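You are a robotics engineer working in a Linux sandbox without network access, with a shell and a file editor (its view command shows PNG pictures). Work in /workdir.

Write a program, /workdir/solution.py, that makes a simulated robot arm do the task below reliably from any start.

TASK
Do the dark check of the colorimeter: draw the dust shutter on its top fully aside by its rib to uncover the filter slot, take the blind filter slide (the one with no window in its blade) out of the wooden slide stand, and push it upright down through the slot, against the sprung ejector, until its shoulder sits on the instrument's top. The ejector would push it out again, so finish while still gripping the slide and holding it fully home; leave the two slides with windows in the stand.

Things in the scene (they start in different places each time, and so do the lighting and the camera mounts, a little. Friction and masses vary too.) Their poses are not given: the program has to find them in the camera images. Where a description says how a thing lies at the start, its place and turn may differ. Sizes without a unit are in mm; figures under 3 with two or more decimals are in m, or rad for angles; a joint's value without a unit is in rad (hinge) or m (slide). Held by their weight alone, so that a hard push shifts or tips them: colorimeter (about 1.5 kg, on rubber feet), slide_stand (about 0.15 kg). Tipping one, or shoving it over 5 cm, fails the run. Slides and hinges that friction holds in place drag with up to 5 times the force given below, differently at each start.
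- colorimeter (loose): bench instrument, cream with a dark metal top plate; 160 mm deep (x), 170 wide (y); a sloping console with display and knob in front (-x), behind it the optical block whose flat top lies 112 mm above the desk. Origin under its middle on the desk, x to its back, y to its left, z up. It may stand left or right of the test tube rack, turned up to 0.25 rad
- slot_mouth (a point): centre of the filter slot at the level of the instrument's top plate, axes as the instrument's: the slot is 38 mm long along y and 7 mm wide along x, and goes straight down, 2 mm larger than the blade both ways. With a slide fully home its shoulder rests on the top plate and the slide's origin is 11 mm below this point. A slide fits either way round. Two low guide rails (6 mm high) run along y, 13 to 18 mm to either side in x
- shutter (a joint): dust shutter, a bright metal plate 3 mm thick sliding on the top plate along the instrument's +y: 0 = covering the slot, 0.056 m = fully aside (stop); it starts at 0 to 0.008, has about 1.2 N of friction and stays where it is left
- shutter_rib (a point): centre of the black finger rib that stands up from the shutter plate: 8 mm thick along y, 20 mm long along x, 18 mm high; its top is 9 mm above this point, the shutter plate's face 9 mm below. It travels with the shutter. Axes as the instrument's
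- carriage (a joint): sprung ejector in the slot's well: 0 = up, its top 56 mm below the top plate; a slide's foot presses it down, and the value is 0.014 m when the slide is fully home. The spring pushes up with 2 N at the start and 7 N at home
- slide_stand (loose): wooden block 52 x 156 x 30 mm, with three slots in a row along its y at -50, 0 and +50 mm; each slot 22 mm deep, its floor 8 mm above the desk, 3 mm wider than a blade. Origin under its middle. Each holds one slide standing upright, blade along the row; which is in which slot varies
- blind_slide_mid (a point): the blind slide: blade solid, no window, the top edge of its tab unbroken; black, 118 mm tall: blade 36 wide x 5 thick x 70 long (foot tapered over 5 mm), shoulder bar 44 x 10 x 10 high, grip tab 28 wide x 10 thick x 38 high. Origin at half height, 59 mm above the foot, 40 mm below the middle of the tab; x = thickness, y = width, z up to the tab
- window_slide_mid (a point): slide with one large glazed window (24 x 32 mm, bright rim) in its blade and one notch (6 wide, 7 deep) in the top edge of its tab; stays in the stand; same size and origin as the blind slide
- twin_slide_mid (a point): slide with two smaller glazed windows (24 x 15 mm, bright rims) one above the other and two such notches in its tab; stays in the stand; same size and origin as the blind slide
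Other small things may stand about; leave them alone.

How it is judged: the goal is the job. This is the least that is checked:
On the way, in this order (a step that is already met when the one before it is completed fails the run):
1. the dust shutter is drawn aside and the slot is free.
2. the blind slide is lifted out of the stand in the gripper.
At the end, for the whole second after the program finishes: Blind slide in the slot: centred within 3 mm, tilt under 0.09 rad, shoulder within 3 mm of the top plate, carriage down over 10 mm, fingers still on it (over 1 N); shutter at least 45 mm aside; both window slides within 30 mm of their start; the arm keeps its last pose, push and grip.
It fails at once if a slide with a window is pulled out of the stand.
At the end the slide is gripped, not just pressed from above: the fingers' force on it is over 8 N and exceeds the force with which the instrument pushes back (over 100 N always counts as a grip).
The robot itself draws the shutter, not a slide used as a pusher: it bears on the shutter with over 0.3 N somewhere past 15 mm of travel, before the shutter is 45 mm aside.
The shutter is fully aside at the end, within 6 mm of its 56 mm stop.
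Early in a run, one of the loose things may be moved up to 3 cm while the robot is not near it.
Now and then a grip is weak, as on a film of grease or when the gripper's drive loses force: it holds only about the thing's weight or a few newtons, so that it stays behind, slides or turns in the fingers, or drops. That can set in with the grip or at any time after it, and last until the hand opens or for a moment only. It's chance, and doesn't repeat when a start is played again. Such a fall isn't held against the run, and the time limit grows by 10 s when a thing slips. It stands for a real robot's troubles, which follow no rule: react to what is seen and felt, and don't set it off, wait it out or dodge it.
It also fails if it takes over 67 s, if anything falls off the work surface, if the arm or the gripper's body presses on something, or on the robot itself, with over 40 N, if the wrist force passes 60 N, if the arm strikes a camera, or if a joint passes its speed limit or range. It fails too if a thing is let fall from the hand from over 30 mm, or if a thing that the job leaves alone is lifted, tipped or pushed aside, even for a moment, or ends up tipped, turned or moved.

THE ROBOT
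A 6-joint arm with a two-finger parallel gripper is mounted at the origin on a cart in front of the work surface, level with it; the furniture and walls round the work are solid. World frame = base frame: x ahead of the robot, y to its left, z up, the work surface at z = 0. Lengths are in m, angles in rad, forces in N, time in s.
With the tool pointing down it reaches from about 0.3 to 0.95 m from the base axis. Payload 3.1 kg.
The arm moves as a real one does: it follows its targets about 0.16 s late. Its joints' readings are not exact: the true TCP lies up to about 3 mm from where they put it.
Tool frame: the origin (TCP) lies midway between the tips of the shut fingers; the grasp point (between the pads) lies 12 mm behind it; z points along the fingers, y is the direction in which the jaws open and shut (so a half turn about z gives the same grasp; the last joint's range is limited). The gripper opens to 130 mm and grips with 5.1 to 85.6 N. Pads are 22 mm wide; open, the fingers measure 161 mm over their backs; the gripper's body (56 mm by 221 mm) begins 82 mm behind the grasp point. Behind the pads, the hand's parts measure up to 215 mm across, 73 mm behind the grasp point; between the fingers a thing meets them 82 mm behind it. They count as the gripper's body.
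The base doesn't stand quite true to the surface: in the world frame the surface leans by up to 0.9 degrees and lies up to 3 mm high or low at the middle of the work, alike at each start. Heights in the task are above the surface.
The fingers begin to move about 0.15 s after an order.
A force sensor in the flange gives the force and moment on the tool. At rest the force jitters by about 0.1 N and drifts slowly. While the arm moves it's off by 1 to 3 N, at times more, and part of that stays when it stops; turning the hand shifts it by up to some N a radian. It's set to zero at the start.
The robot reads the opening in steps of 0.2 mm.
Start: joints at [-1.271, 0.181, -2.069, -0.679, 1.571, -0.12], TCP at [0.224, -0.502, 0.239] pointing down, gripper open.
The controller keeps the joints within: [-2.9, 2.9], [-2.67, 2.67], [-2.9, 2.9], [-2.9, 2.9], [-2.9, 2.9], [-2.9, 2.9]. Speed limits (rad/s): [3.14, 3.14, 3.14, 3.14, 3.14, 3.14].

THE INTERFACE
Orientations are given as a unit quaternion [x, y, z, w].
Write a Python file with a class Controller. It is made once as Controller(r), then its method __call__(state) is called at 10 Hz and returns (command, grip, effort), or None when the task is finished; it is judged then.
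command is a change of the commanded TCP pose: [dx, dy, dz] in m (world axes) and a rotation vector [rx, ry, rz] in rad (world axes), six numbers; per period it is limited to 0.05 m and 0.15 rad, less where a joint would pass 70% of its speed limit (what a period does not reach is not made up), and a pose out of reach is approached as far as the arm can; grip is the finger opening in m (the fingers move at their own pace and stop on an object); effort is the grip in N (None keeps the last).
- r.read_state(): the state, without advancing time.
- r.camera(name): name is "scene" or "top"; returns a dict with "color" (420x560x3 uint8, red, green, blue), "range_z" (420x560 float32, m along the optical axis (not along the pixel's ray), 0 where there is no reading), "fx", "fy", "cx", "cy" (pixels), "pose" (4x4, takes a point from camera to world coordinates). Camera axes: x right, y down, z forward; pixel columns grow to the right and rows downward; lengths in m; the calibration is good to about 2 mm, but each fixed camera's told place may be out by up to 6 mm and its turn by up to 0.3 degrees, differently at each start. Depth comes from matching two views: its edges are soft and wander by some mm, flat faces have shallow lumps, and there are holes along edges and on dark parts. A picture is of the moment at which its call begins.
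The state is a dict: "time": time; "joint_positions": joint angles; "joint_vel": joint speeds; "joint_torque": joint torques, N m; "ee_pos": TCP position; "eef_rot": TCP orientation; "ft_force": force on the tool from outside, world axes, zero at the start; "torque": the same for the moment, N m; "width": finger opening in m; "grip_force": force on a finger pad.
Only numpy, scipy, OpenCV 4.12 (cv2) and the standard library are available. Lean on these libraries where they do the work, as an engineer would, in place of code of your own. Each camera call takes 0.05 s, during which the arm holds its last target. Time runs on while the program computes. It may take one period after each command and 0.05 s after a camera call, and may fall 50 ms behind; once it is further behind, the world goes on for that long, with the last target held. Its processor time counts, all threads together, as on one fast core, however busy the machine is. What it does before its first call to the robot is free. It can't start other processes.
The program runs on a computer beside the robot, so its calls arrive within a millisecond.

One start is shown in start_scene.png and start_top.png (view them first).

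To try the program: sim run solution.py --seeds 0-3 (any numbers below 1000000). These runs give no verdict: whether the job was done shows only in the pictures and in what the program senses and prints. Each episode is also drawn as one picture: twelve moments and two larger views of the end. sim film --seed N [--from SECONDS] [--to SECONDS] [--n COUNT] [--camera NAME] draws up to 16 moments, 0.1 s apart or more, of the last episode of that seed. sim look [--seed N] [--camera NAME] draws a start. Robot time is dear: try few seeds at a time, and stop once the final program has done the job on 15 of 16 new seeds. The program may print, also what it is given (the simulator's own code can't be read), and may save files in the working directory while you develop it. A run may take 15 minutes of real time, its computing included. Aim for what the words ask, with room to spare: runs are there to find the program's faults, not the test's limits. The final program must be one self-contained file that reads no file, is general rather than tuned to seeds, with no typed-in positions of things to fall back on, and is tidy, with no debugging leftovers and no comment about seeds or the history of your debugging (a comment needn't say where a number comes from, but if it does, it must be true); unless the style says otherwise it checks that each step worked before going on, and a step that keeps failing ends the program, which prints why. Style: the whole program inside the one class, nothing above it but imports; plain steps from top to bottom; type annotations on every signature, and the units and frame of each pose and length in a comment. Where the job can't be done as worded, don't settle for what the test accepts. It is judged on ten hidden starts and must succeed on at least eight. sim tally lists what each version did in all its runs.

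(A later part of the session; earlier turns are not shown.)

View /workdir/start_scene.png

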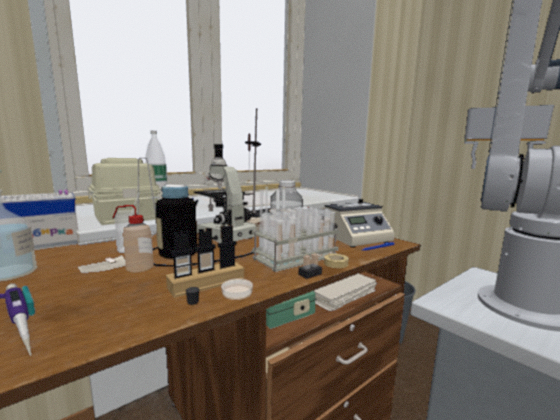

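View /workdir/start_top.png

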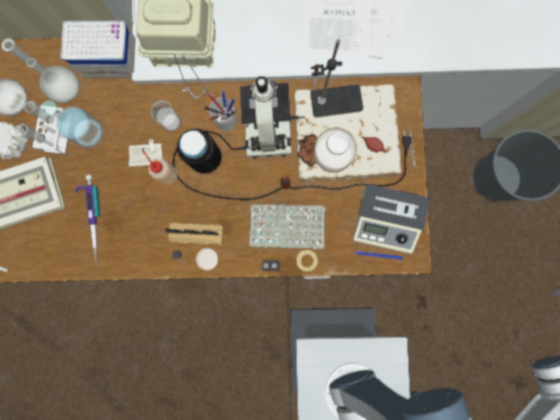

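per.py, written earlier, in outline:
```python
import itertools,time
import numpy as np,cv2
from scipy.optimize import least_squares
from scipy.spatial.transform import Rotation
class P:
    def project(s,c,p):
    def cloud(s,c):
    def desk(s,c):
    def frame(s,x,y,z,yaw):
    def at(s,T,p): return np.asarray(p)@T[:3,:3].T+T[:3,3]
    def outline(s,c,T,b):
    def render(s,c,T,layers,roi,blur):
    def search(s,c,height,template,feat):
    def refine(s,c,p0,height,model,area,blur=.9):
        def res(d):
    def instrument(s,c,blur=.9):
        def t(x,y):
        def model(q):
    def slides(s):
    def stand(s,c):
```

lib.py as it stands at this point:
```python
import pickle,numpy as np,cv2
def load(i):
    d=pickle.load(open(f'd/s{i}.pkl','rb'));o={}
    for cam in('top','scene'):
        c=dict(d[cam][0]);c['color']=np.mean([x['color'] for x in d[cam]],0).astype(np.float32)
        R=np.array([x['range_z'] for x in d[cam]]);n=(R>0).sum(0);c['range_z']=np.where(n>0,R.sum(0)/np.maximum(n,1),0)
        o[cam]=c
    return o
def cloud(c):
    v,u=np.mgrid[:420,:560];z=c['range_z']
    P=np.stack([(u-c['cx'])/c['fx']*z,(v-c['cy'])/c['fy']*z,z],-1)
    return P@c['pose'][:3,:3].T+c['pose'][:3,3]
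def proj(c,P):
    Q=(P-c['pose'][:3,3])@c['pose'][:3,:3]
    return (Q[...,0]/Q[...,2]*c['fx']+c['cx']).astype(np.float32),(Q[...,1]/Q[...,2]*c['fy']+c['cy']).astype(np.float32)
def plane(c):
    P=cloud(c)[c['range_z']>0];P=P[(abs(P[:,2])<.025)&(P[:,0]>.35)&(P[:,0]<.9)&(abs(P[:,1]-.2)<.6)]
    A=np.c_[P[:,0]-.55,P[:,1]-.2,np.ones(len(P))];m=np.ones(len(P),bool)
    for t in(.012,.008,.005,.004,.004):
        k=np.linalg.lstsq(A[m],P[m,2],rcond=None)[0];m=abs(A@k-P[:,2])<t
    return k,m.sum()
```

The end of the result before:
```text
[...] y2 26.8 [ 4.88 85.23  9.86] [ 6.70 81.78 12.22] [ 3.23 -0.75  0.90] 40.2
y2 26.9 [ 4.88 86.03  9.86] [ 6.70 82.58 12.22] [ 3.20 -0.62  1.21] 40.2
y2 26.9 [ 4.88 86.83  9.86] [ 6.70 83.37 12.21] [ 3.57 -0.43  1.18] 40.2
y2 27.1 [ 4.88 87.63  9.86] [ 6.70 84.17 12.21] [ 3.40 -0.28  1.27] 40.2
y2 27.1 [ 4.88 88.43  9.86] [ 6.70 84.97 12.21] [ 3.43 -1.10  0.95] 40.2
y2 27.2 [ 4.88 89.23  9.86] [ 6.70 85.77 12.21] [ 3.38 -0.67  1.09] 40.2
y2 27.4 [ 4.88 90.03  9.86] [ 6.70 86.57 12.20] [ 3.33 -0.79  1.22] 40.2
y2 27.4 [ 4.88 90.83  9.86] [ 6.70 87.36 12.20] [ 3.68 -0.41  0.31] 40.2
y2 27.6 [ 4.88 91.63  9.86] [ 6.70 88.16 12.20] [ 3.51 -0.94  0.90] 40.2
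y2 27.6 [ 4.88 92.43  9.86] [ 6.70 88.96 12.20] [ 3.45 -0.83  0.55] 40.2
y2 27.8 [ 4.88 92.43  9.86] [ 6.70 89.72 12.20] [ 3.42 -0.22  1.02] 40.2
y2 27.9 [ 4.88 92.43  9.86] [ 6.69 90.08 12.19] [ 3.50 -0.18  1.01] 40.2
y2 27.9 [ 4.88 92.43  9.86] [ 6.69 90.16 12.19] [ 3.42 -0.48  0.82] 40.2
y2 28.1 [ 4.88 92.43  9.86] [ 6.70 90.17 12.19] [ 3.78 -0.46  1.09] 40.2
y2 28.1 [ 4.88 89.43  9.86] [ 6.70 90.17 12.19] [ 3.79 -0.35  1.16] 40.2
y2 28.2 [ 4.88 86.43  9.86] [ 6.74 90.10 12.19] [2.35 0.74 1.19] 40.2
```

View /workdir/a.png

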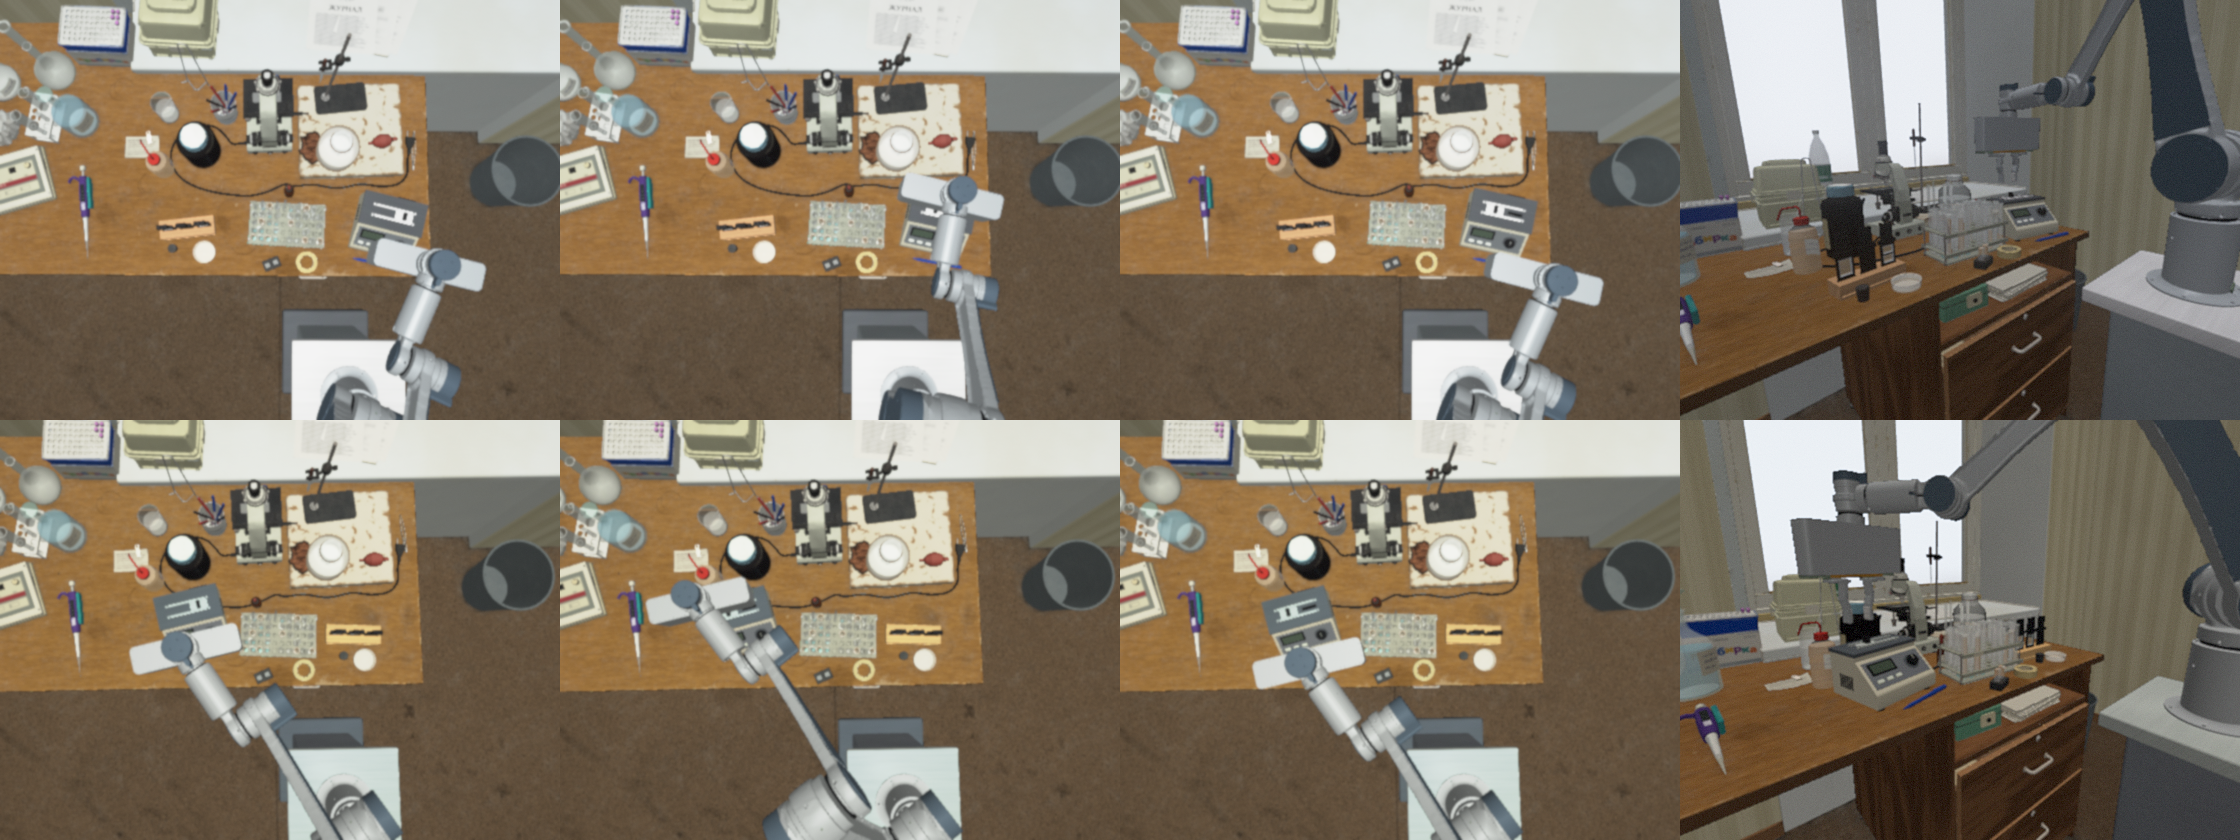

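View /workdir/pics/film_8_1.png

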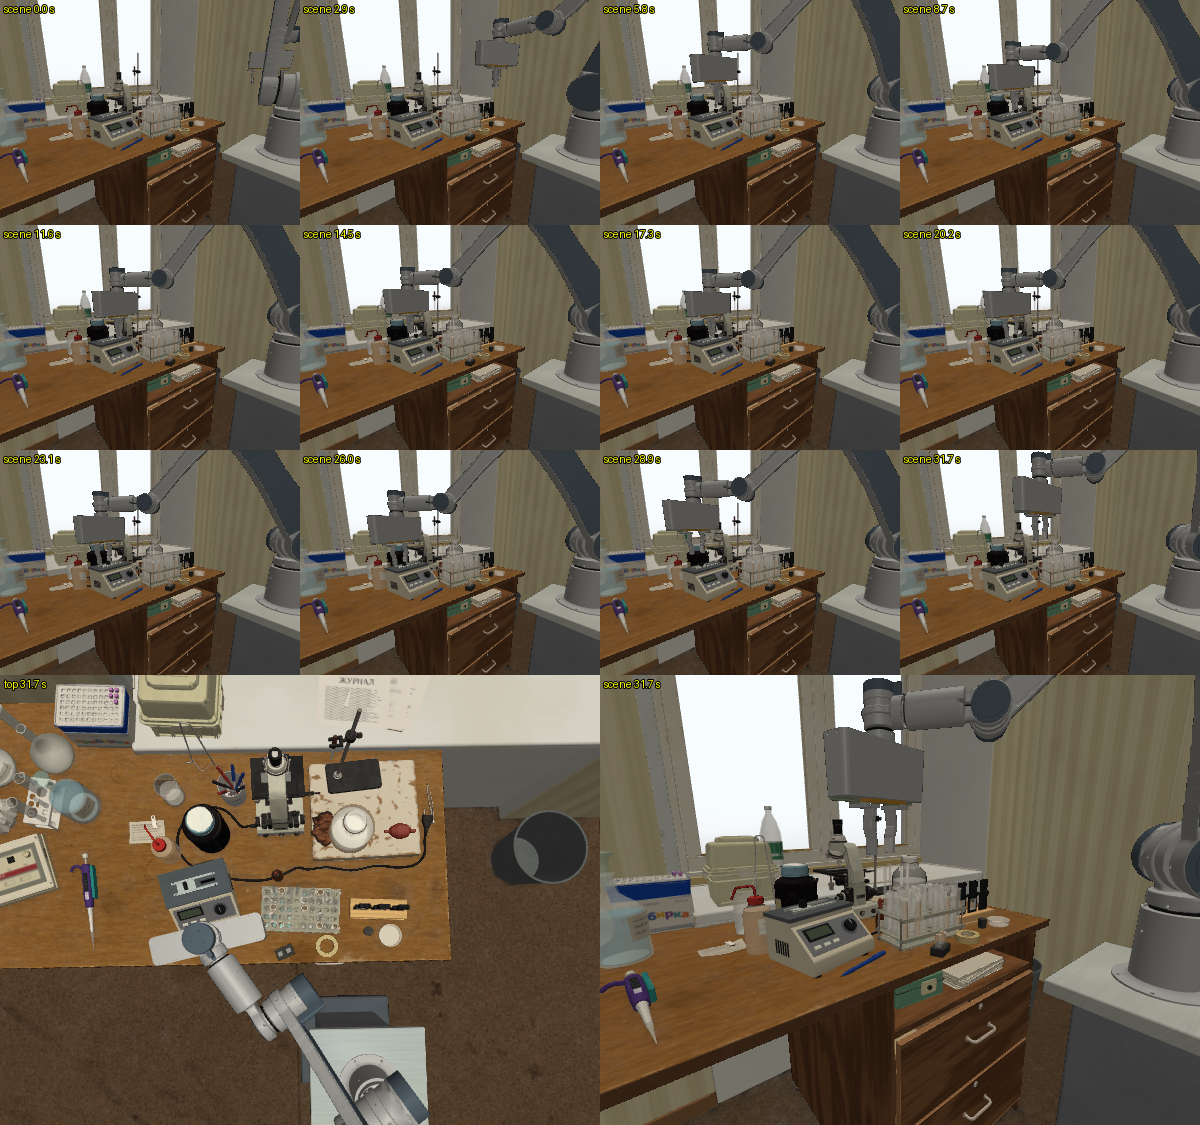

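```bash
cd /workdir; cat > v6.py <<'E'
from per import *
from lib import load
import pickle
np.set_printoptions(precision=2,suppress=True,linewidth=200)
s=P()
def fit(c,opened,gamma,a0=None):
    c=dict(c);c['color']=c['color'].astype(np.float32)
    def t(x,y):
        y=y+23;q=56 if opened else 4
        return ((abs(abs(x)-15.5)<2.5)&(abs(y-23)<58))|((abs(x)<13)&(abs(y-q)<25)&~((abs(x)<10)&(abs(y-q)<4)))
    sc,x,y,a=s.search(c,.116,t,c['color'][...,2].copy())
    c['color']=255*(c['color']/255)**gamma
    x,y=x+.023*np.sin(a),y-.023*np.cos(a)
    T=s.frame(x,y,.112,a);area=(-32,32,-46,96,0,0)
    roi=cv2.boundingRect(s.outline(c,T,area).astype(np.float32));u,v,w,h=roi
    m=s.render(c,T,[[area]],roi,.3)[...,1]>.5;I=c['color'][v:v+h,u:u+w][m]
    def res(p):
        dx,dy,da,q,L,hs,ro,bl,sy=p
        A=s.render(c,s.frame(x+dx*1e-3,y+dy*1e-3,.112,a+da*.015),[[(-3.5,3.5,sy-19,sy+19,0,0)],[(-13,13,q-hs,q+hs,0,3),(13,18,23-L,23+L,0,6),(-18,-13,23-L,23+L,0,6)],[(-10,10,q+ro-4,q+ro+4,3,21)]] [0 if opened else 1:],roi,bl/5)[m]
        s.dbg=A
        return (A@np.linalg.lstsq(A,I,rcond=None)[0]-I).ravel()
    r=least_squares(res,[0,0,0,56 if opened else 4,58,25,0,4.5,0],lambda d:np.stack([res(d+e)-res(d-e) for e in .5*np.eye(len(d))],1),max_nfev=30)
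    res(r.x)
    print(opened,gamma,'q L hs ro blur sy',r.x[3:],'yaw %.4f'%(a+r.x[2]*.015),1-r.fun.var()/I.var(0).mean(),np.linalg.lstsq(s.dbg,I,rcond=None)[0][:,1])
for g in(1,2.2):
  for i in range(6):
    c=load(i)['top'];s.desk(c);fit(c,0,g)
  for i in(0,1):
    s.desk(load(i)['top']);log,pics,T=pickle.load(open(f'd/e_{i}.pkl','rb'));fit(pics[-1][2]['top'],1,g)
E
python3 v6.py
```

```text
0 1 q L hs ro blur sy [-5.83 58.63 24.08 -0.    5.06  0.  ] yaw -0.2471 0.956176 [107.94 254.03  99.63]
0 1 q L hs ro blur sy [-7.19 58.09 24.25 -0.19  4.99  0.  ] yaw 0.2230 0.96631926 [111.5  225.08  90.03]
0 1 q L hs ro blur sy [-3.18 57.8  23.8  -0.05  5.08  0.  ] yaw -0.2060 0.96446246 [ 97.48 231.62  84.54]
0 1 q L hs ro blur sy [-10.69  56.98  23.8   -0.04   5.     0.  ] yaw 0.0414 0.94995123 [108.88 248.68 106.36]
0 1 q L hs ro blur sy [-5.77 57.3  23.92 -0.07  5.18  0.  ] yaw -0.2160 0.968695 [ 93.03 229.8   83.71]
0 1 q L hs ro blur sy [-4.98 56.61 23.93 -0.18  5.43  0.  ] yaw -0.1099 0.96845376 [ 86.72 228.01  82.99]
1 1 q L hs ro blur sy [ 44.81  57.53  24.31  -0.08   4.9  -11.05] yaw -0.2127 0.9576845 [109.35  46.08 253.68 102.26]
1 1 q L hs ro blur sy [46.84 55.43 24.04  0.01  4.84 -9.06] yaw 0.2556 0.96546304 [112.57  41.97 225.35  85.96]
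0 2.2 q L hs ro blur sy [-5.53 57.87 23.84 -0.11  4.65  0.  ] yaw -0.2467 0.96954066 [ 37.46 228.33  30.75]
0 2.2 q L hs ro blur sy [-7.2  57.74 23.99 -0.32  5.    0.  ] yaw 0.2201 0.9607556 [ 39.35 183.59  16.17]
0 2.2 q L hs ro blur sy [-3.54 56.98 23.63 -0.08  4.75  0.  ] yaw -0.2056 0.96903646 [ 29.23 186.2   18.42]
0 2.2 q L hs ro blur sy [-10.22  56.39  23.63   0.04   4.66   0.  ] yaw 0.0407 0.9586837 [ 37.89 218.88  34.97]
0 2.2 q L hs ro blur sy [-4.47 56.63 23.65 -0.26  4.86  0.  ] yaw -0.2142 0.97242963 [ 26.14 182.12  16.43]
0 2.2 q L hs ro blur sy [-4.68 55.53 23.55 -0.15  5.    0.  ] yaw -0.1119 0.9745882 [ 22.33 176.59  15.18]
1 2.2 q L hs ro blur sy [ 44.89  56.91  24.07  -0.1    4.61 -10.86] yaw -0.2131 0.9674421 [ 38.03   2.83 229.35  31.15]
1 2.2 q L hs ro blur sy [ 45.94  55.    23.75   0.09   4.81 -10.05] yaw 0.2581 0.96610576 [ 40.3   -0.15 183.69  14.65]
```

```bash
cd /workdir; cat > solution.py <<'E'
import itertools
from collections import deque
from collections.abc import Callable, Generator
from typing import Any

import cv2
import numpy as np
from scipy.optimize import least_squares
from scipy.spatial.transform import Rotation


class Controller:
    """Dark check of the colorimeter: draw the shutter, fetch the blind slide, push it home.

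    The cameras place things to about a centimetre; touching the instrument removes that error.
    Lengths are in m, angles in rad, forces in N, unless a comment says mm. A pose is a 4x4
    matrix from a thing's frame to the world frame, unless a comment names another. Frames:
      desk:  z up from the work surface, x and y nearly as the world's
      slot:  origin at the slot's mouth, axes as the instrument's
      stand: origin under the stand's middle, y along the row of slides
      slide: origin in the middle of the foot, x = thickness, y = width, z up to the tab
      tool:  origin at the TCP, z along the fingers, y the way the jaws move
    """

    Steps = Generator[np.ndarray, None, Any]  # yields one motion command per period
    Box = tuple[float, ...]  # x from, x to, y from, y to, z from, z to; mm in a thing's frame

    PERIOD = 0.1  # s
    TRIES = 4

    PLATE_HEIGHT = 0.112  # m, top plate above the desk
    SHUTTER_STOP = 0.056  # m, along the slot frame's y
    RIB_REACH = 0.0208  # m, TCP to rib centre along x when the fingers' side touches the rib
    RAILS = [(13, 18, -24, 91, 0, 6), (-18, -13, -24, 91, 0, 6)]  # mm, slot frame
    ROW = (-0.05, 0.0, 0.05)  # m, the slides' places along the stand frame's y
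    STAND_FLOOR = 0.008  # m, a slide's foot above the desk
    BLADE = (-2.5, 2.5, -18, 18, 0, 70)  # mm, slide frame
    HEAD = [(-5, 5, -22, 22, 70, 80), (-5, 5, -14, 14, 80, 118)]  # mm, slide frame: shoulder, tab
    WINDOW = (-2.5, 2.5, -10, 10, 32, 62)  # mm, slide frame: the part where windows show
    GRIP_HEIGHT = 0.096  # m, TCP above the foot of a held slide
    EJECTOR_DEPTH = 0.056  # m, foot below the top plate when it meets the ejector
    HOME_DEPTH = 0.070  # m, foot below the top plate when the shoulder sits on it
    TRAVEL_HEIGHT = 0.275  # m, TCP above the desk: a held slide clears rack and instrument
    OPEN = 0.04  # m, jaw opening to pass over rib or tab

    def __init__(self, r: Any) -> None:
        self.robot = r
        self.state = r.read_state()
        self.opening = self.OPEN  # m
        self.effort = 40.0  # N
        self.goal = self.tool()  # pose the tool should have
        self.recent = deque([self.goal] * 3, maxlen=3)  # the last goals, oldest first
        self.sent = self.goal  # pose the arm has been told
        self.trim = np.zeros(6)  # m and rad, world axes: added to the goal against the arm's sag
        self.give = np.zeros(3)  # m, world axes: added to the goal to shape contact forces
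        self.desk = np.eye(4)  # pose of the desk as the top camera has it
        self.bias = np.zeros(3)  # m, world axes: a place as felt minus the same place as seen
        self.steps = self.job()

    def __call__(self, state: dict) -> tuple[np.ndarray, float, float] | None:
        self.state = state
        try:
            return next(self.steps), self.opening, self.effort
        except StopIteration:
            return None
        except RuntimeError as why:
            print(f"Giving up at {state['time']:.1f} s: {why}")
            return None

    # ------------------------------------------------------------------ the job

    def job(self) -> Steps:
        self.find_desk()
        yield from self.open_shutter()
        yield from self.take_slide()

    def open_shutter(self) -> Steps:
        """Draw the shutter to its stop and learn the top camera's error from the rib."""
        slot, _ = self.find_slot()
        yield from self.stand_back(slot)
        slot, shutter = self.find_slot()
        for _ in range(self.TRIES):
            rib = yield from self.feel_rib(slot @ self.shift(y=shutter))
            if rib is not None:
                rib = yield from self.draw_rib(rib, self.SHUTTER_STOP - shutter)
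            yield from self.stand_back(slot)
            slot, shutter = self.find_slot()
            if rib is not None and shutter > self.SHUTTER_STOP - 0.003:
                self.bias = rib[:3, 3] - self.place(slot, [0, self.SHUTTER_STOP, 0])
                return
            print(f"The shutter is only {shutter * 1000:.0f} mm aside; drawing it again.")
        raise RuntimeError("the shutter does not come fully aside")

    def feel_rib(self, rib: np.ndarray) -> Steps:
        """Correct `rib` (pose on the top plate under the rib) in z and x by touch; None if missed."""
        self.opening = 0.005
        yield from self.move(rib @ self.grasp(x=-0.040, z=0.035))
        yield from self.move(rib @ self.grasp(x=-0.040, z=0.016))
        plate = yield from self.touch(-rib[:3, 2], 0.034, 0.014, 0.011)
        if plate is None:
            return None
        rib = rib @ self.shift(z=self.local(rib, plate)[2])
        yield from self.move(rib @ self.grasp(x=-0.036, z=0.011))
        face = yield from self.touch(rib[:3, 0], 0.030, 0.010, 0.004)
        if face is None:
            return None
        return rib @ self.shift(x=self.local(rib, face)[0] + self.RIB_REACH)

    def draw_rib(self, rib: np.ndarray, travel: float) -> Steps:
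        """Pinch the rib and draw it about `travel` (m) to the stop; returns its pose there.

        The hand bears down meanwhile, or the instrument would slide as easily as the shutter.
        """
        lead, height, load = 0.004, 0.010, 14.0  # m past the rib, m above the plate, N downward
        self.opening = self.OPEN
        yield from self.move(rib @ self.grasp(x=-0.025, z=0.030))
        yield from self.move(rib @ self.grasp(y=lead, z=0.030))
        yield from self.move(rib @ self.grasp(y=lead, z=height))
        zero = yield from self.settle()
        yield from self.close_jaws(40.0)
        along, up = rib[:3, 1], rib[:3, 2]
        drags, stop = [], None
        for period in itertools.count():
            force = self.state["ft_force"] - zero
            self.comply(force - along * (force @ along) - up * load)
            left = travel - self.local(rib, self.state["ee_pos"])[1]
            drags.append(-force @ along)
            if period > 10 and drags[-1] > np.median(drags[7:]) + 3.0:
                stop = self.local(rib, self.state["ee_pos"])
                break
            if left < -0.015 or period > 80 or self.state["width"] < 0.005:
                break
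            speed = 0.0 if period < 5 else 0.025 if left > 0.016 else 0.008  # m/s
            yield self.command(self.shift(*along * speed * self.PERIOD) @ self.goal)
        yield from self.let_go()
        yield from self.move(self.shift(z=0.03) @ self.goal)
        return None if stop is None else rib @ self.shift(*stop[:2])

    def take_slide(self) -> Steps:
        """Lift the blind slide out of the stand."""
        yield from self.stand_back(self.find_stand())
        stand = self.find_stand()
        foot = stand @ self.shift(y=self.find_blind(stand), z=self.STAND_FLOOR)
        foot = self.shift(*self.bias) @ foot
        tab = foot @ self.grasp(z=self.GRIP_HEIGHT, turn=np.pi / 2)
        self.opening = self.OPEN
        yield from self.move(tab @ self.shift(z=-0.06))
        yield from self.move(tab, 0.1)
        yield from self.settle()
        yield from self.close_jaws(60.0)
        yield from self.move(tab @ self.shift(z=-0.035), 0.06)
        yield from self.move(tab @ self.shift(z=self.GRIP_HEIGHT - self.TRAVEL_HEIGHT))

    # ------------------------------------------------------------------ moving and feeling

    def command(self, goal: np.ndarray, steer: np.ndarray | None = None) -> np.ndarray:
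        """The command that sends the tool to the pose `goal`.

        `steer` (3x3, world axes) picks the directions in which the arm's sag is trimmed out.
        """
        if steer is not None:
            due = (self.recent[0] + self.recent[1]) / 2  # the arm lags by about this much
            error = self.change(self.tool(), due)
            self.trim += 0.3 * np.r_[steer @ error[:3], error[3:]]
        self.goal = goal
        self.recent.append(goal)
        target = self.displace(goal, self.trim + np.r_[self.give, 0, 0, 0])
        step, self.sent = self.change(self.sent, target), target
        return step

    def move(self, goal: np.ndarray, speed: float = 0.35) -> Steps:
        """Go straight and smoothly to the pose `goal`, at `speed` (m/s) at the most."""
        start = self.goal
        way = self.change(start, goal)
        length, angle = np.linalg.norm(way[:3]), np.linalg.norm(way[3:])
        duration = max(1.5 * length / speed, 1.5 * angle / 1.3, np.sqrt(6 * length / 1.2), 0.1)
        for t in np.linspace(0, 1, int(np.ceil(duration / self.PERIOD)) + 1)[1:]:
            yield self.command(self.displace(start, way * t * t * (3 - 2 * t)))

    def stand_back(self, thing: np.ndarray) -> Steps:
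        """Wait in front of the pose `thing`, where the hand hides it from neither camera."""
        x, y, _ = self.local(self.desk, thing[:3, 3])
        yield from self.move(self.desk @ self.grasp(max(x - 0.16, 0.33), y, 0.22))
        yield from self.pause(2)

    def pause(self, periods: int) -> Steps:
        for _ in range(periods):
            yield self.command(self.goal)

    def settle(self) -> Steps:
        """Come to rest exactly on the goal; returns the force reading there (N, world axes)."""
        yield from self.pause(3)
        forces = []
        for _ in range(4):
            yield self.command(self.goal, np.eye(3))
            forces.append(self.state["ft_force"])
        return np.mean(forces[1:], axis=0)

    def touch(self, direction: np.ndarray, reach: float, speed: float, back: float) -> Steps:
        """Creep along `direction` (world axes) for up to `reach` (m) at `speed` (m/s).

        On contact, backs off by `back` (m) and returns the TCP's place (world); else None.
        """
        zero = yield from self.settle()
        for _ in range(round(reach / speed / self.PERIOD)):
            yield self.command(self.shift(*direction * speed * self.PERIOD) @ self.goal, np.eye(3))
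            if (zero - self.state["ft_force"]) @ direction > 2.5:
                contact = self.state["ee_pos"].copy()
                yield self.command(self.shift(*-direction * back) @ self.goal)
                return contact
        return None

    def comply(self, excess: np.ndarray) -> None:
        """Give way so as to shed part of the force `excess` (N, world axes) on the tool."""
        outward = self.state["ee_pos"][:2] / np.linalg.norm(self.state["ee_pos"][:2])
        soft = np.r_[0.75 * outward, 0.66]  # the wrist bends most easily this way
        sideways = np.array([-outward[1], outward[0], 0.0])
        compliance = (0.45 * np.outer(soft, soft) + 0.08 * np.outer(sideways, sideways)
                      + 0.055 * np.eye(3)) / 1000  # m/N
        self.give += 0.25 * compliance @ excess

    def close_jaws(self, effort: float) -> Steps:
        """Shut the jaws with `effort` (N) and wait until they stand still."""
        self.opening, self.effort = 0.0, effort
        yield from self.pause(4)
        for _ in range(10):
            before = self.state["width"]
            yield from self.pause(1)
            if abs(self.state["width"] - before) < 0.0003:
                return

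    def let_go(self) -> Steps:
        """Stop pushing, then open the jaws."""
        self.give = np.zeros(3)
        self.goal = self.shift(*self.state["ee_pos"] - self.goal[:3, 3]) @ self.goal
        yield from self.pause(2)
        self.opening = self.OPEN
        yield from self.pause(3)

    # ------------------------------------------------------------------ seeing

    def find_desk(self) -> None:
        """Fit the work surface to the top camera's depth."""
        points = self.cloud(self.picture("top", 1))[::2, ::2].reshape(-1, 3)
        points = points[(abs(points[:, 2]) < 0.025) & (points[:, 0] > 0.3)]
        terms = np.c_[points[:, :2], np.ones(len(points))]
        flat = np.ones(len(points), bool)
        for tolerance in (0.012, 0.008, 0.005, 0.004, 0.004):  # m
            plane = np.linalg.lstsq(terms[flat], points[flat, 2], rcond=None)[0]
            flat = abs(terms @ plane - points[:, 2]) < tolerance
        self.desk = self.displace(np.eye(4), np.array([0, 0, plane[2], plane[1], -plane[0], 0]))

    def find_slot(self) -> tuple[np.ndarray, float]:
        """The slot's pose and the shutter's travel (m), from the bright rails and shutter."""
        view = self.picture("top", 1)

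        def parts(travel: float) -> list[list[Controller.Box]]:
            y = travel * 1000  # mm, slot frame
            return [[(-3.5, 3.5, -19, 19, 0, 0)],
                    [(-13, 13, y - 24, y + 24, 0, 3)] + self.RAILS,
                    [(-10, 10, y - 4, y + 4, 3, 21)]]

        def model(p: np.ndarray) -> tuple[np.ndarray, list[list[Controller.Box]]]:
            return self.desk @ self.shift(p[0], p[1], self.PLATE_HEIGHT, p[2]), parts(p[3])

        area = (-32, 32, -38, 105, 0, 0)  # mm, slot frame
        guesses = [self.search(view, 2, self.PLATE_HEIGHT, parts(travel), (0, 1, 0), area) + (travel,)
                   for travel in np.linspace(0.004, self.SHUTTER_STOP, 4)]
        found, match = self.refine(view, model, np.array(max(guesses)[1:]), area)
        if match < 0.8:
            raise RuntimeError("the colorimeter's shutter and rails are not to be seen")
        return model(found)[0], found[3]

    def find_stand(self) -> np.ndarray:
        """The stand's pose, from its pale top and the black slides on it."""
        view = self.picture("top", 1)
        block = (-26, 26, -78, 78, 0, 30)  # mm, stand frame

        def model(p: np.ndarray) -> tuple[np.ndarray, list[list[Controller.Box]]]:
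            top = block[:4] + (30, 30)
            return (self.desk @ self.shift(p[0], p[1], 0, p[2]),
                    [[block], [top], self.in_stand([self.BLADE] + self.HEAD, self.ROW)])

        area = (-36, 40, -92, 92, 30, 60)  # mm, stand frame
        guess = self.search(view, 0, 0.03, [[block], [(0, 12, -70, 70, 0, 0)]], (1, -0.5), area)
        found, match = self.refine(view, model, np.array(guess[1:]), area)
        if match < 0.6:
            raise RuntimeError("the slide stand is not to be seen")
        return model(found)[0]

    def in_stand(self, boxes: list[Box], places: tuple[float, ...]) -> list[Box]:
        """What shows of a slide's `boxes` at each of `places` (m along y), in the stand frame."""
        rise = self.STAND_FLOOR * 1000  # mm
        return [(x0, x1, y0 + y * 1000, y1 + y * 1000, max(z0 + rise, 30), z1 + rise)
                for y in places for x0, x1, y0, y1, z0, z1 in boxes]

    def find_blind(self, stand: np.ndarray) -> float:
        """The blind slide's place (m along the stand's y): the one on which no window shows."""
        votes = self.windows_from_side(stand) + self.windows_from_top(stand)
        first, second, _ = np.argsort(votes)
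        if votes[second] - votes[first] < 0.3:
            raise RuntimeError("the blind slide cannot be told from the others")
        return self.ROW[first]

    def windows_from_side(self, stand: np.ndarray) -> np.ndarray:
        """Per slide, from the scene camera: +1 = a window, -1 = a black blade, 0 = hidden."""
        view = self.picture("scene", 3)
        grey = 255 * view["light"].mean(axis=2) ** (1 / 2.2)
        eye = self.local(stand, view["pose"][:3, 3])
        rays = self.local(stand, self.cloud(view | {"range_z": np.ones_like(grey)})) - eye
        beyond = view["range_z"] + eye[0] / np.maximum(rays[..., 0], 1e-3)  # m behind the row
        known = view["range_z"] > 0
        hidden, behind = known & (beyond < -0.04), known & (beyond > 0.04)

        # The two cameras disagree a little: slide the tabs' outline onto the black shapes.
        u, v, w, h = window = self.bounds(view, stand, (-5, 5, -85, 85, 25, 138))
        play = round(0.018 * view["fx"] / np.linalg.norm(eye))  # pixels
        heads = self.render(view, stand, [self.in_stand(self.HEAD, self.ROW)], window)[..., 1]
        upper = self.render(view, stand, [[(0, 0, -85, 85, 78, 138)]], window)[..., 1]
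        black = (np.clip((80 - grey) / 30, 0, 1) * ~behind * ~hidden).astype(np.float32)
        fit = cv2.matchTemplate(black[v - play:v + h + play, u - play:u + w + play],
                                heads - 0.5 * upper, cv2.TM_CCORR)
        du, dv = np.array(cv2.minMaxLoc(fit)[3]) - play
        crop = np.s_[v + dv:v + dv + h, u + du:u + du + w]
        grey, shown = grey[crop], ~hidden[crop]

        dark = np.percentile(grey[heads > 0.8], 30)
        votes = []
        for y in self.ROW:
            pane = self.render(view, stand, [self.in_stand([self.WINDOW], (y,))], window)[..., 1] > 0.5
            seen = pane & shown
            brighter = np.median(grey[seen]) - dark if seen.any() else 0.0
            votes.append(np.clip(brighter / 15 - 1, -1, 1) * seen.sum() / pane.sum())
        return np.array(votes)

    def windows_from_top(self, stand: np.ndarray) -> np.ndarray:
        """Per slide, from the top camera: as above, but 0 when it sees the blades edge on."""
        view = self.picture("top", 1)
        window = u, v, w, h = self.bounds(view, stand, (-20, 20, -72, 72, 30, 126))
        panes = [self.in_stand([self.WINDOW], (y,)) for y in self.ROW]
        layers = [[(-26, 26, -78, 78, 30, 30)], self.in_stand([self.BLADE], self.ROW), *panes,
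                  self.in_stand(self.HEAD, self.ROW)]
        cover = self.render(view, stand, layers, window).reshape(w * h, -1)
        light = view["light"][v:v + h, u:u + w].reshape(w * h, 3)
        terms = np.c_[cover[:, :2], cover[:, 2:].sum(axis=1), cover[:, 3:6]]
        extra = np.linalg.lstsq(terms, light[:, 2] - 0.3 * light[:, 0], rcond=None)[0][3:]
        self.dbg = extra, cover[:, 3:6].sum(axis=0)
        return extra * 0

    def picture(self, name: str, count: int) -> dict:
        """A camera's view, with "light": the mean of `count` frames in linear light, 0 to 1."""
        frames = [self.robot.camera(name) for _ in range(count)]
        colour = np.mean([frame["color"] for frame in frames], axis=0, dtype=np.float32)
        return frames[0] | {"light": cv2.pow(colour / 255, 2.2)}

    def search(self, view: dict, channel: int, height: float, layers: list[list[Box]],
               shades: tuple[float, ...], area: Box) -> tuple[float, float, float, float]:
        """Find the plan of `layers`, drawn in `shades`, at `height` (m) above the desk.

        Returns the match and x, y (m) and turn (rad) in the desk frame.
        """
        cell = 0.003  # m
        x, y = np.mgrid[0.3:0.75:cell, -0.4:0.8:cell]  # m, desk frame: within the arm's reach
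        pixels = self.project(view, self.place(self.desk, np.dstack([x, y, np.full_like(x, height)])))
        plan = cv2.remap(np.sqrt(view["light"][..., channel]), pixels.astype(np.float32), None,
                         cv2.INTER_LINEAR)
        tx, ty = np.mgrid[-45:46:3, area[2]:area[3]:3].astype(float)  # mm
        middle = (area[2] + area[3]) / 2  # mm
        ty -= middle
        best = (-1.0, 0.0, 0.0, 0.0)
        for turn in np.arange(-0.42, 0.43, 0.07):
            c, s = np.cos(turn), np.sin(turn)
            px, py = c * tx + s * ty, c * ty - s * tx + middle
            pattern = np.zeros(tx.shape, np.float32)
            for boxes, shade in zip(layers, shades):
                for x0, x1, y0, y1, _, _ in boxes:
                    pattern[(px > x0) & (px < x1) & (py > y0) & (py < y1)] = shade
            fit = cv2.matchTemplate(plan, cv2.GaussianBlur(pattern, (0, 0), 0.8), cv2.TM_CCOEFF_NORMED)
            _, match, _, (j, i) = cv2.minMaxLoc(fit)
            best = max(best, (match, x[i, j] + (s * middle - tx[0, 0]) / 1000,
                              y[i, j] - (c * middle + ty[0, 0]) / 1000, turn))
        return best

    def refine(self, view: dict, model: Callable, guess: np.ndarray,
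               area: Box) -> tuple[np.ndarray, float]:
        """Adjust `guess` (m, m, rad, m) until the drawn `model` looks like the view over `area`.

        Returns the result and the share of the picture's variance that it explains.
        """
        window = u, v, w, h = self.bounds(view, model(guess)[0], area)
        inside = self.render(view, model(guess)[0], [[area]], window)[..., 1] > 0.5
        light = view["light"][v:v + h, u:u + w][inside]
        steps = np.diag([0.0005, 0.0005, 0.008, 0.0005][:len(guess)])

        def misfit(p: np.ndarray) -> np.ndarray:
            cover = self.render(view, *model(p), window)[inside]
            return (cover @ np.linalg.lstsq(cover, light, rcond=1e-3)[0] - light).ravel()

        def slope(p: np.ndarray) -> np.ndarray:
            return np.stack([(misfit(p + s) - misfit(p - s)) / (2 * s.sum()) for s in steps], axis=1)

        fit = least_squares(misfit, guess, slope, x_scale=4 * steps.diagonal(), loss="soft_l1",
                            f_scale=0.05, ftol=1e-3, max_nfev=10)
        return fit.x, 1 - fit.fun.var() / light.var(axis=0).mean()

    def render(self, view: dict, pose: np.ndarray, layers: list[list[Box]],
               window: tuple[int, ...]) -> np.ndarray:
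        """Draw `layers` of a thing at `pose`, later over earlier, in the pixels of `window`.

        Returns each pixel's share of the background and of each layer, blurred as by the lens.
        """
        u, v, w, h = window
        fine = 6
        labels = np.zeros((h * fine, w * fine), np.uint8)
        for label, boxes in enumerate(layers, 1):
            for box in boxes:
                corners = (self.corners(view, pose, box) - (u, v) + 0.5) * fine - 0.5
                hull = cv2.convexHull((corners * 16).round().astype(np.int32))
                cv2.fillConvexPoly(labels, hull, label, shift=4)
        shares = [cv2.resize((labels == label).astype(np.float32), (w, h), interpolation=cv2.INTER_AREA)
                  for label in range(len(layers) + 1)]
        return np.dstack([cv2.GaussianBlur(share, (0, 0), 0.9) for share in shares])

    def bounds(self, view: dict, pose: np.ndarray, box: Box) -> tuple[int, ...]:
        """The pixel window (left, top, width, height) round `box` of a thing at `pose`."""
        return cv2.boundingRect(self.corners(view, pose, box).astype(np.float32))

    def corners(self, view: dict, pose: np.ndarray, box: Box) -> np.ndarray:
        """The pixels of the corners of `box` of a thing at `pose`."""
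        points = np.array(list(itertools.product(box[:2], box[2:4], box[4:]))) / 1000
        return self.project(view, self.place(pose, points))

    def project(self, view: dict, points: np.ndarray) -> np.ndarray:
        """The pixels of `points` (m, world frame)."""
        seen = self.local(view["pose"], points)
        return seen[..., :2] / seen[..., 2:] * (view["fx"], view["fy"]) + (view["cx"], view["cy"])

    def cloud(self, view: dict) -> np.ndarray:
        """Each pixel's point (m, world frame)."""
        z = view["range_z"]
        v, u = np.indices(z.shape)
        seen = np.dstack([(u - view["cx"]) / view["fx"] * z, (v - view["cy"]) / view["fy"] * z, z])
        return self.place(view["pose"], seen)

    # ------------------------------------------------------------------ poses

    def tool(self) -> np.ndarray:
        """The tool's pose by the joint readings."""
        pose = self.shift(*self.state["ee_pos"])
        pose[:3, :3] = Rotation.from_quat(self.state["eef_rot"]).as_matrix()
        return pose

    def grasp(self, x: float = 0, y: float = 0, z: float = 0, turn: float = 0) -> np.ndarray:
        """A tool pose in a thing's frame: TCP at x, y, z (m), pointing down, jaws `turn` (rad) off y."""
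        return self.shift(x, y, z, turn) @ np.diag([1, -1, -1, 1])

    @staticmethod
    def shift(x: float = 0, y: float = 0, z: float = 0, turn: float = 0) -> np.ndarray:
        """The pose at x, y, z (m), turned by `turn` (rad) about z."""
        c, s = np.cos(turn), np.sin(turn)
        return np.array([[c, -s, 0, x], [s, c, 0, y], [0, 0, 1, z], [0, 0, 0, 1]])

    @staticmethod
    def change(start: np.ndarray, end: np.ndarray) -> np.ndarray:
        """Shift (m) and rotation vector (rad), world axes, from the pose `start` to `end`."""
        turn = Rotation.from_matrix(end[:3, :3] @ start[:3, :3].T).as_rotvec()
        return np.r_[end[:3, 3] - start[:3, 3], turn]

    @staticmethod
    def displace(pose: np.ndarray, change: np.ndarray) -> np.ndarray:
        """`pose` after a shift (m) and rotation vector (rad), world axes."""
        result = pose.copy()
        result[:3, :3] = Rotation.from_rotvec(change[3:]).as_matrix() @ pose[:3, :3]
        result[:3, 3] += change[:3]
        return result

    @staticmethod
    def place(pose: np.ndarray, points: np.ndarray | list) -> np.ndarray:
        """`points` (m) from the frame of `pose` to the world frame."""
        return np.asarray(points) @ pose[:3, :3].T + pose[:3, 3]

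    @staticmethod
    def local(pose: np.ndarray, points: np.ndarray) -> np.ndarray:
        """`points` (m) from the world frame to the frame of `pose`."""
        return (points - pose[:3, 3]) @ pose[:3, :3]
E
cat > off.py <<'E'
import pickle,sys,time,glob,numpy as np
from solution import Controller
np.set_printoptions(precision=3,suppress=True,linewidth=200)
class R:
    def __init__(s,f): s.d=pickle.load(open(f,'rb'));s.i=0
    def read_state(s): return s.d['st']
    def camera(s,n): s.i+=1;return s.d[n][s.i%len(s.d[n])]
if __name__=='__main__':
  for f in sorted(glob.glob('d/s*.pkl')):
    c=Controller(R(f));t=[time.process_time()];c.find_desk();t+=[time.process_time()]
    ref=c.refine;M=[]
    def rf(*a):
        r=ref(*a);M.append(round(float(r[1]),2));return r
    c.refine=rf
    sl,q=c.find_slot();t+=[time.process_time()];st=c.find_stand();t+=[time.process_time()]
    a=c.windows_from_side(st);b=c.windows_from_top(st);t+=[time.process_time()]
    print(f,sl[:2,3],round(sl[1,0],3),round(q*1e3,1),st[:2,3],round(st[1,0],3),M,a,b,getattr(c,'dbg',''),np.diff(t).round(2) if len(sys.argv)>1 else '')
E
OMP_NUM_THREADS=1 python3 off.py t
```

```text
d/s0.pkl [ 0.497 -0.14 ] -0.242 5.2 [0.472 0.463] 0.112 [0.97, 0.96] [ 1. -1.  1.] [ 0. -0.  0.] (array([ 0.874, -0.167,  0.661], dtype=float32), array([2.   , 2.056, 2.028], dtype=float32)) [0.04 0.14 0.07 0.05]
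d/s1.pkl [0.556 0.395] 0.221 3.7 [ 0.472 -0.029] -0.047 [0.96, 0.97] [-1.     1.     0.446] [-0.  0.  0.] (array([-0.327,  0.568,  0.456], dtype=float32), array([1.028, 1.028, 1.056], dtype=float32)) [0.04 0.15 0.08 0.05]
d/s2.pkl [ 0.482 -0.161] -0.203 6.5 [0.54  0.416] -0.222 [0.97, 0.92] [ 1.    -0.974  1.   ] [ 0. -0.  0.] (array([ 0.254, -0.264,  0.413], dtype=float32), array([1.472, 1.361, 1.361], dtype=float32)) [0.03 0.14 0.05 0.04]
d/s3.pkl [0.515 0.45 ] 0.04 1.1 [ 0.529 -0.06 ] -0.168 [0.96, 0.95] [-1.  1. -0.] [-0.  0.  0.] (array([-0.133,  0.616,  0.509], dtype=float32), array([6.944, 6.75 , 6.611], dtype=float32)) [0.04 0.13 0.06 0.04]
d/s4.pkl [ 0.509 -0.128] -0.211 4.5 [0.481 0.495] -0.164 [0.97, 0.92] [ 1. -1.  1.] [0. 0. 0.] (array([0., 0., 0.], dtype=float32), array([0., 0., 0.], dtype=float32)) [0.04 0.13 0.07 0.04]
d/s5.pkl [0.506 0.474] -0.11 6.0 [ 0.544 -0.099] -0.22 [0.97, 0.91] [ 1.  1. -0.] [ 0.  0. -0.] (array([ 0.347,  0.39 , -0.056], dtype=float32), array([11.778, 11.444, 11.333], dtype=float32)) [0.03 0.14 0.07 0.04]
```

```bash
cd /workdir; python3 - <<'E'
s=open('solution.py').read()
s=s.replace('''        self.dbg = extra, cover[:, 3:6].sum(axis=0)
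        return extra * 0
''','''        return np.clip((extra - 0.1) / 0.15, -1, 1) * np.minimum(cover[:, 3:6].sum(axis=0) / 4, 0.8)
''')
open('solution.py','w').write(s)
E
cat > tail.py <<'E'

import pickle,os,time
Base=Controller
class Controller(Base):
    def __init__(s,r):
        s.log=[];s.pics=[];s.T=np.eye(4);s.calls=[]
        super().__init__(r)
        s.first={'st':s.state}
    def picture(s,name,count):
        v=super().picture(name,count);s.pics.append((name,s.state,{k:x for k,x in v.items() if k!='light'}));return v
    def find_slot(s):
        r=super().find_slot();s.T=r[0];print('%.1f slot'%s.state['time'],r[0][:3,3].round(4),round(r[0][1,0],3),round(r[1]*1e3,1));return r
    def find_stand(s):
        r=super().find_stand();print('%.1f stand'%s.state['time'],r[:3,3].round(4),round(r[1,0],3),'bias',(s.bias*1e3).round(1));return r
    def windows_from_side(s,a):
        r=super().windows_from_side(a);print(' side',r.round(2),'top',s.windows_from_top(a).round(2));return r
    def __call__(s,st):
        c=super().__call__(st)
        g=s.steps;n=[]
        while g is not None and g.gi_frame is not None: n.append(g.gi_code.co_name);g=g.gi_yieldfrom
        s.log.append(('/'.join(n[1:]),st,s.goal[:3,3].copy()))
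        if c is None:
            fn='/workdir/d/r_%d.pkl'%(time.time_ns()//1000%10**7);print(fn,'end %.1f'%st['time'])
            T=s.T.copy();T[:3,3]+=s.bias
            pickle.dump((s.log,s.pics,T),open(fn,'wb'))
        return c
E
cat > tail2.py <<'E'
    def job(s):
        s.picture('scene',1)
        yield from super().job()
        for pos,turn in(((.45,.2,.30),1.57),((.45,.2,.30),.85),((.45,.2,.30),2.42),((.43,.42,.40),1.1)):
            yield from s.move(s.desk@s.grasp(*pos,turn));yield from s.pause(5);s.picture('scene',1)
E
cat solution.py tail.py tail2.py > dev.py; sim run dev.py --seeds 2-3
```

```text
seed 2: ran (33.65 s, 0.05 s of it while the program computed)
  peaks (forces smoothed over 0.04 s; joint_speed as a share of its limit): {'wrist_N': 33.76, 'joint_speed': 0.5}
  printed:
    0.0 slot [ 0.4817 -0.1606  0.117 ] -0.203 6.5
    1.9 slot [ 0.4815 -0.1614  0.117 ] -0.203 7.3
    15.9 slot [ 0.4818 -0.1605  0.117 ] -0.203 55.3
    15.9 stand [0.5397 0.4163 0.0042] -0.223 bias [-2.  -3.3 -3.3]
    18.8 stand [0.5398 0.4163 0.0042] -0.222 bias [-2.  -3.3 -3.3]
     side [ 1.   -0.97  1.  ] top [ 0.37 -0.34  0.33]
    /workdir/d/r_2674582.pkl end 32.3
seed 3: ran (38.06 s, 0.06 s of it while the program computed)
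  peaks (forces smoothed over 0.04 s; joint_speed as a share of its limit): {'wrist_N': 24.11, 'joint_speed': 0.5}
  printed:
    0.0 slot [0.5147 0.4497 0.1152] 0.04 1.1
    4.5 slot [0.5148 0.4497 0.1152] 0.041 0.9
    20.3 slot [0.5147 0.4483 0.1152] 0.037 54.8
    20.3 stand [ 0.5287 -0.06    0.0062] -0.168 bias [ 2.9  6.  -2.8]
    22.9 stand [ 0.5287 -0.06    0.0062] -0.168 bias [ 2.9  6.  -2.8]
     side [-1.    0.94 -0.  ] top [-0.8  0.8  0.8]
    /workdir/d/r_9689803.pkl end 36.7
seed 2 drawn, picture: /workdir/pics/film_10_2.png
seed 3 drawn, picture: /workdir/pics/film_10_3.png
2 run
```

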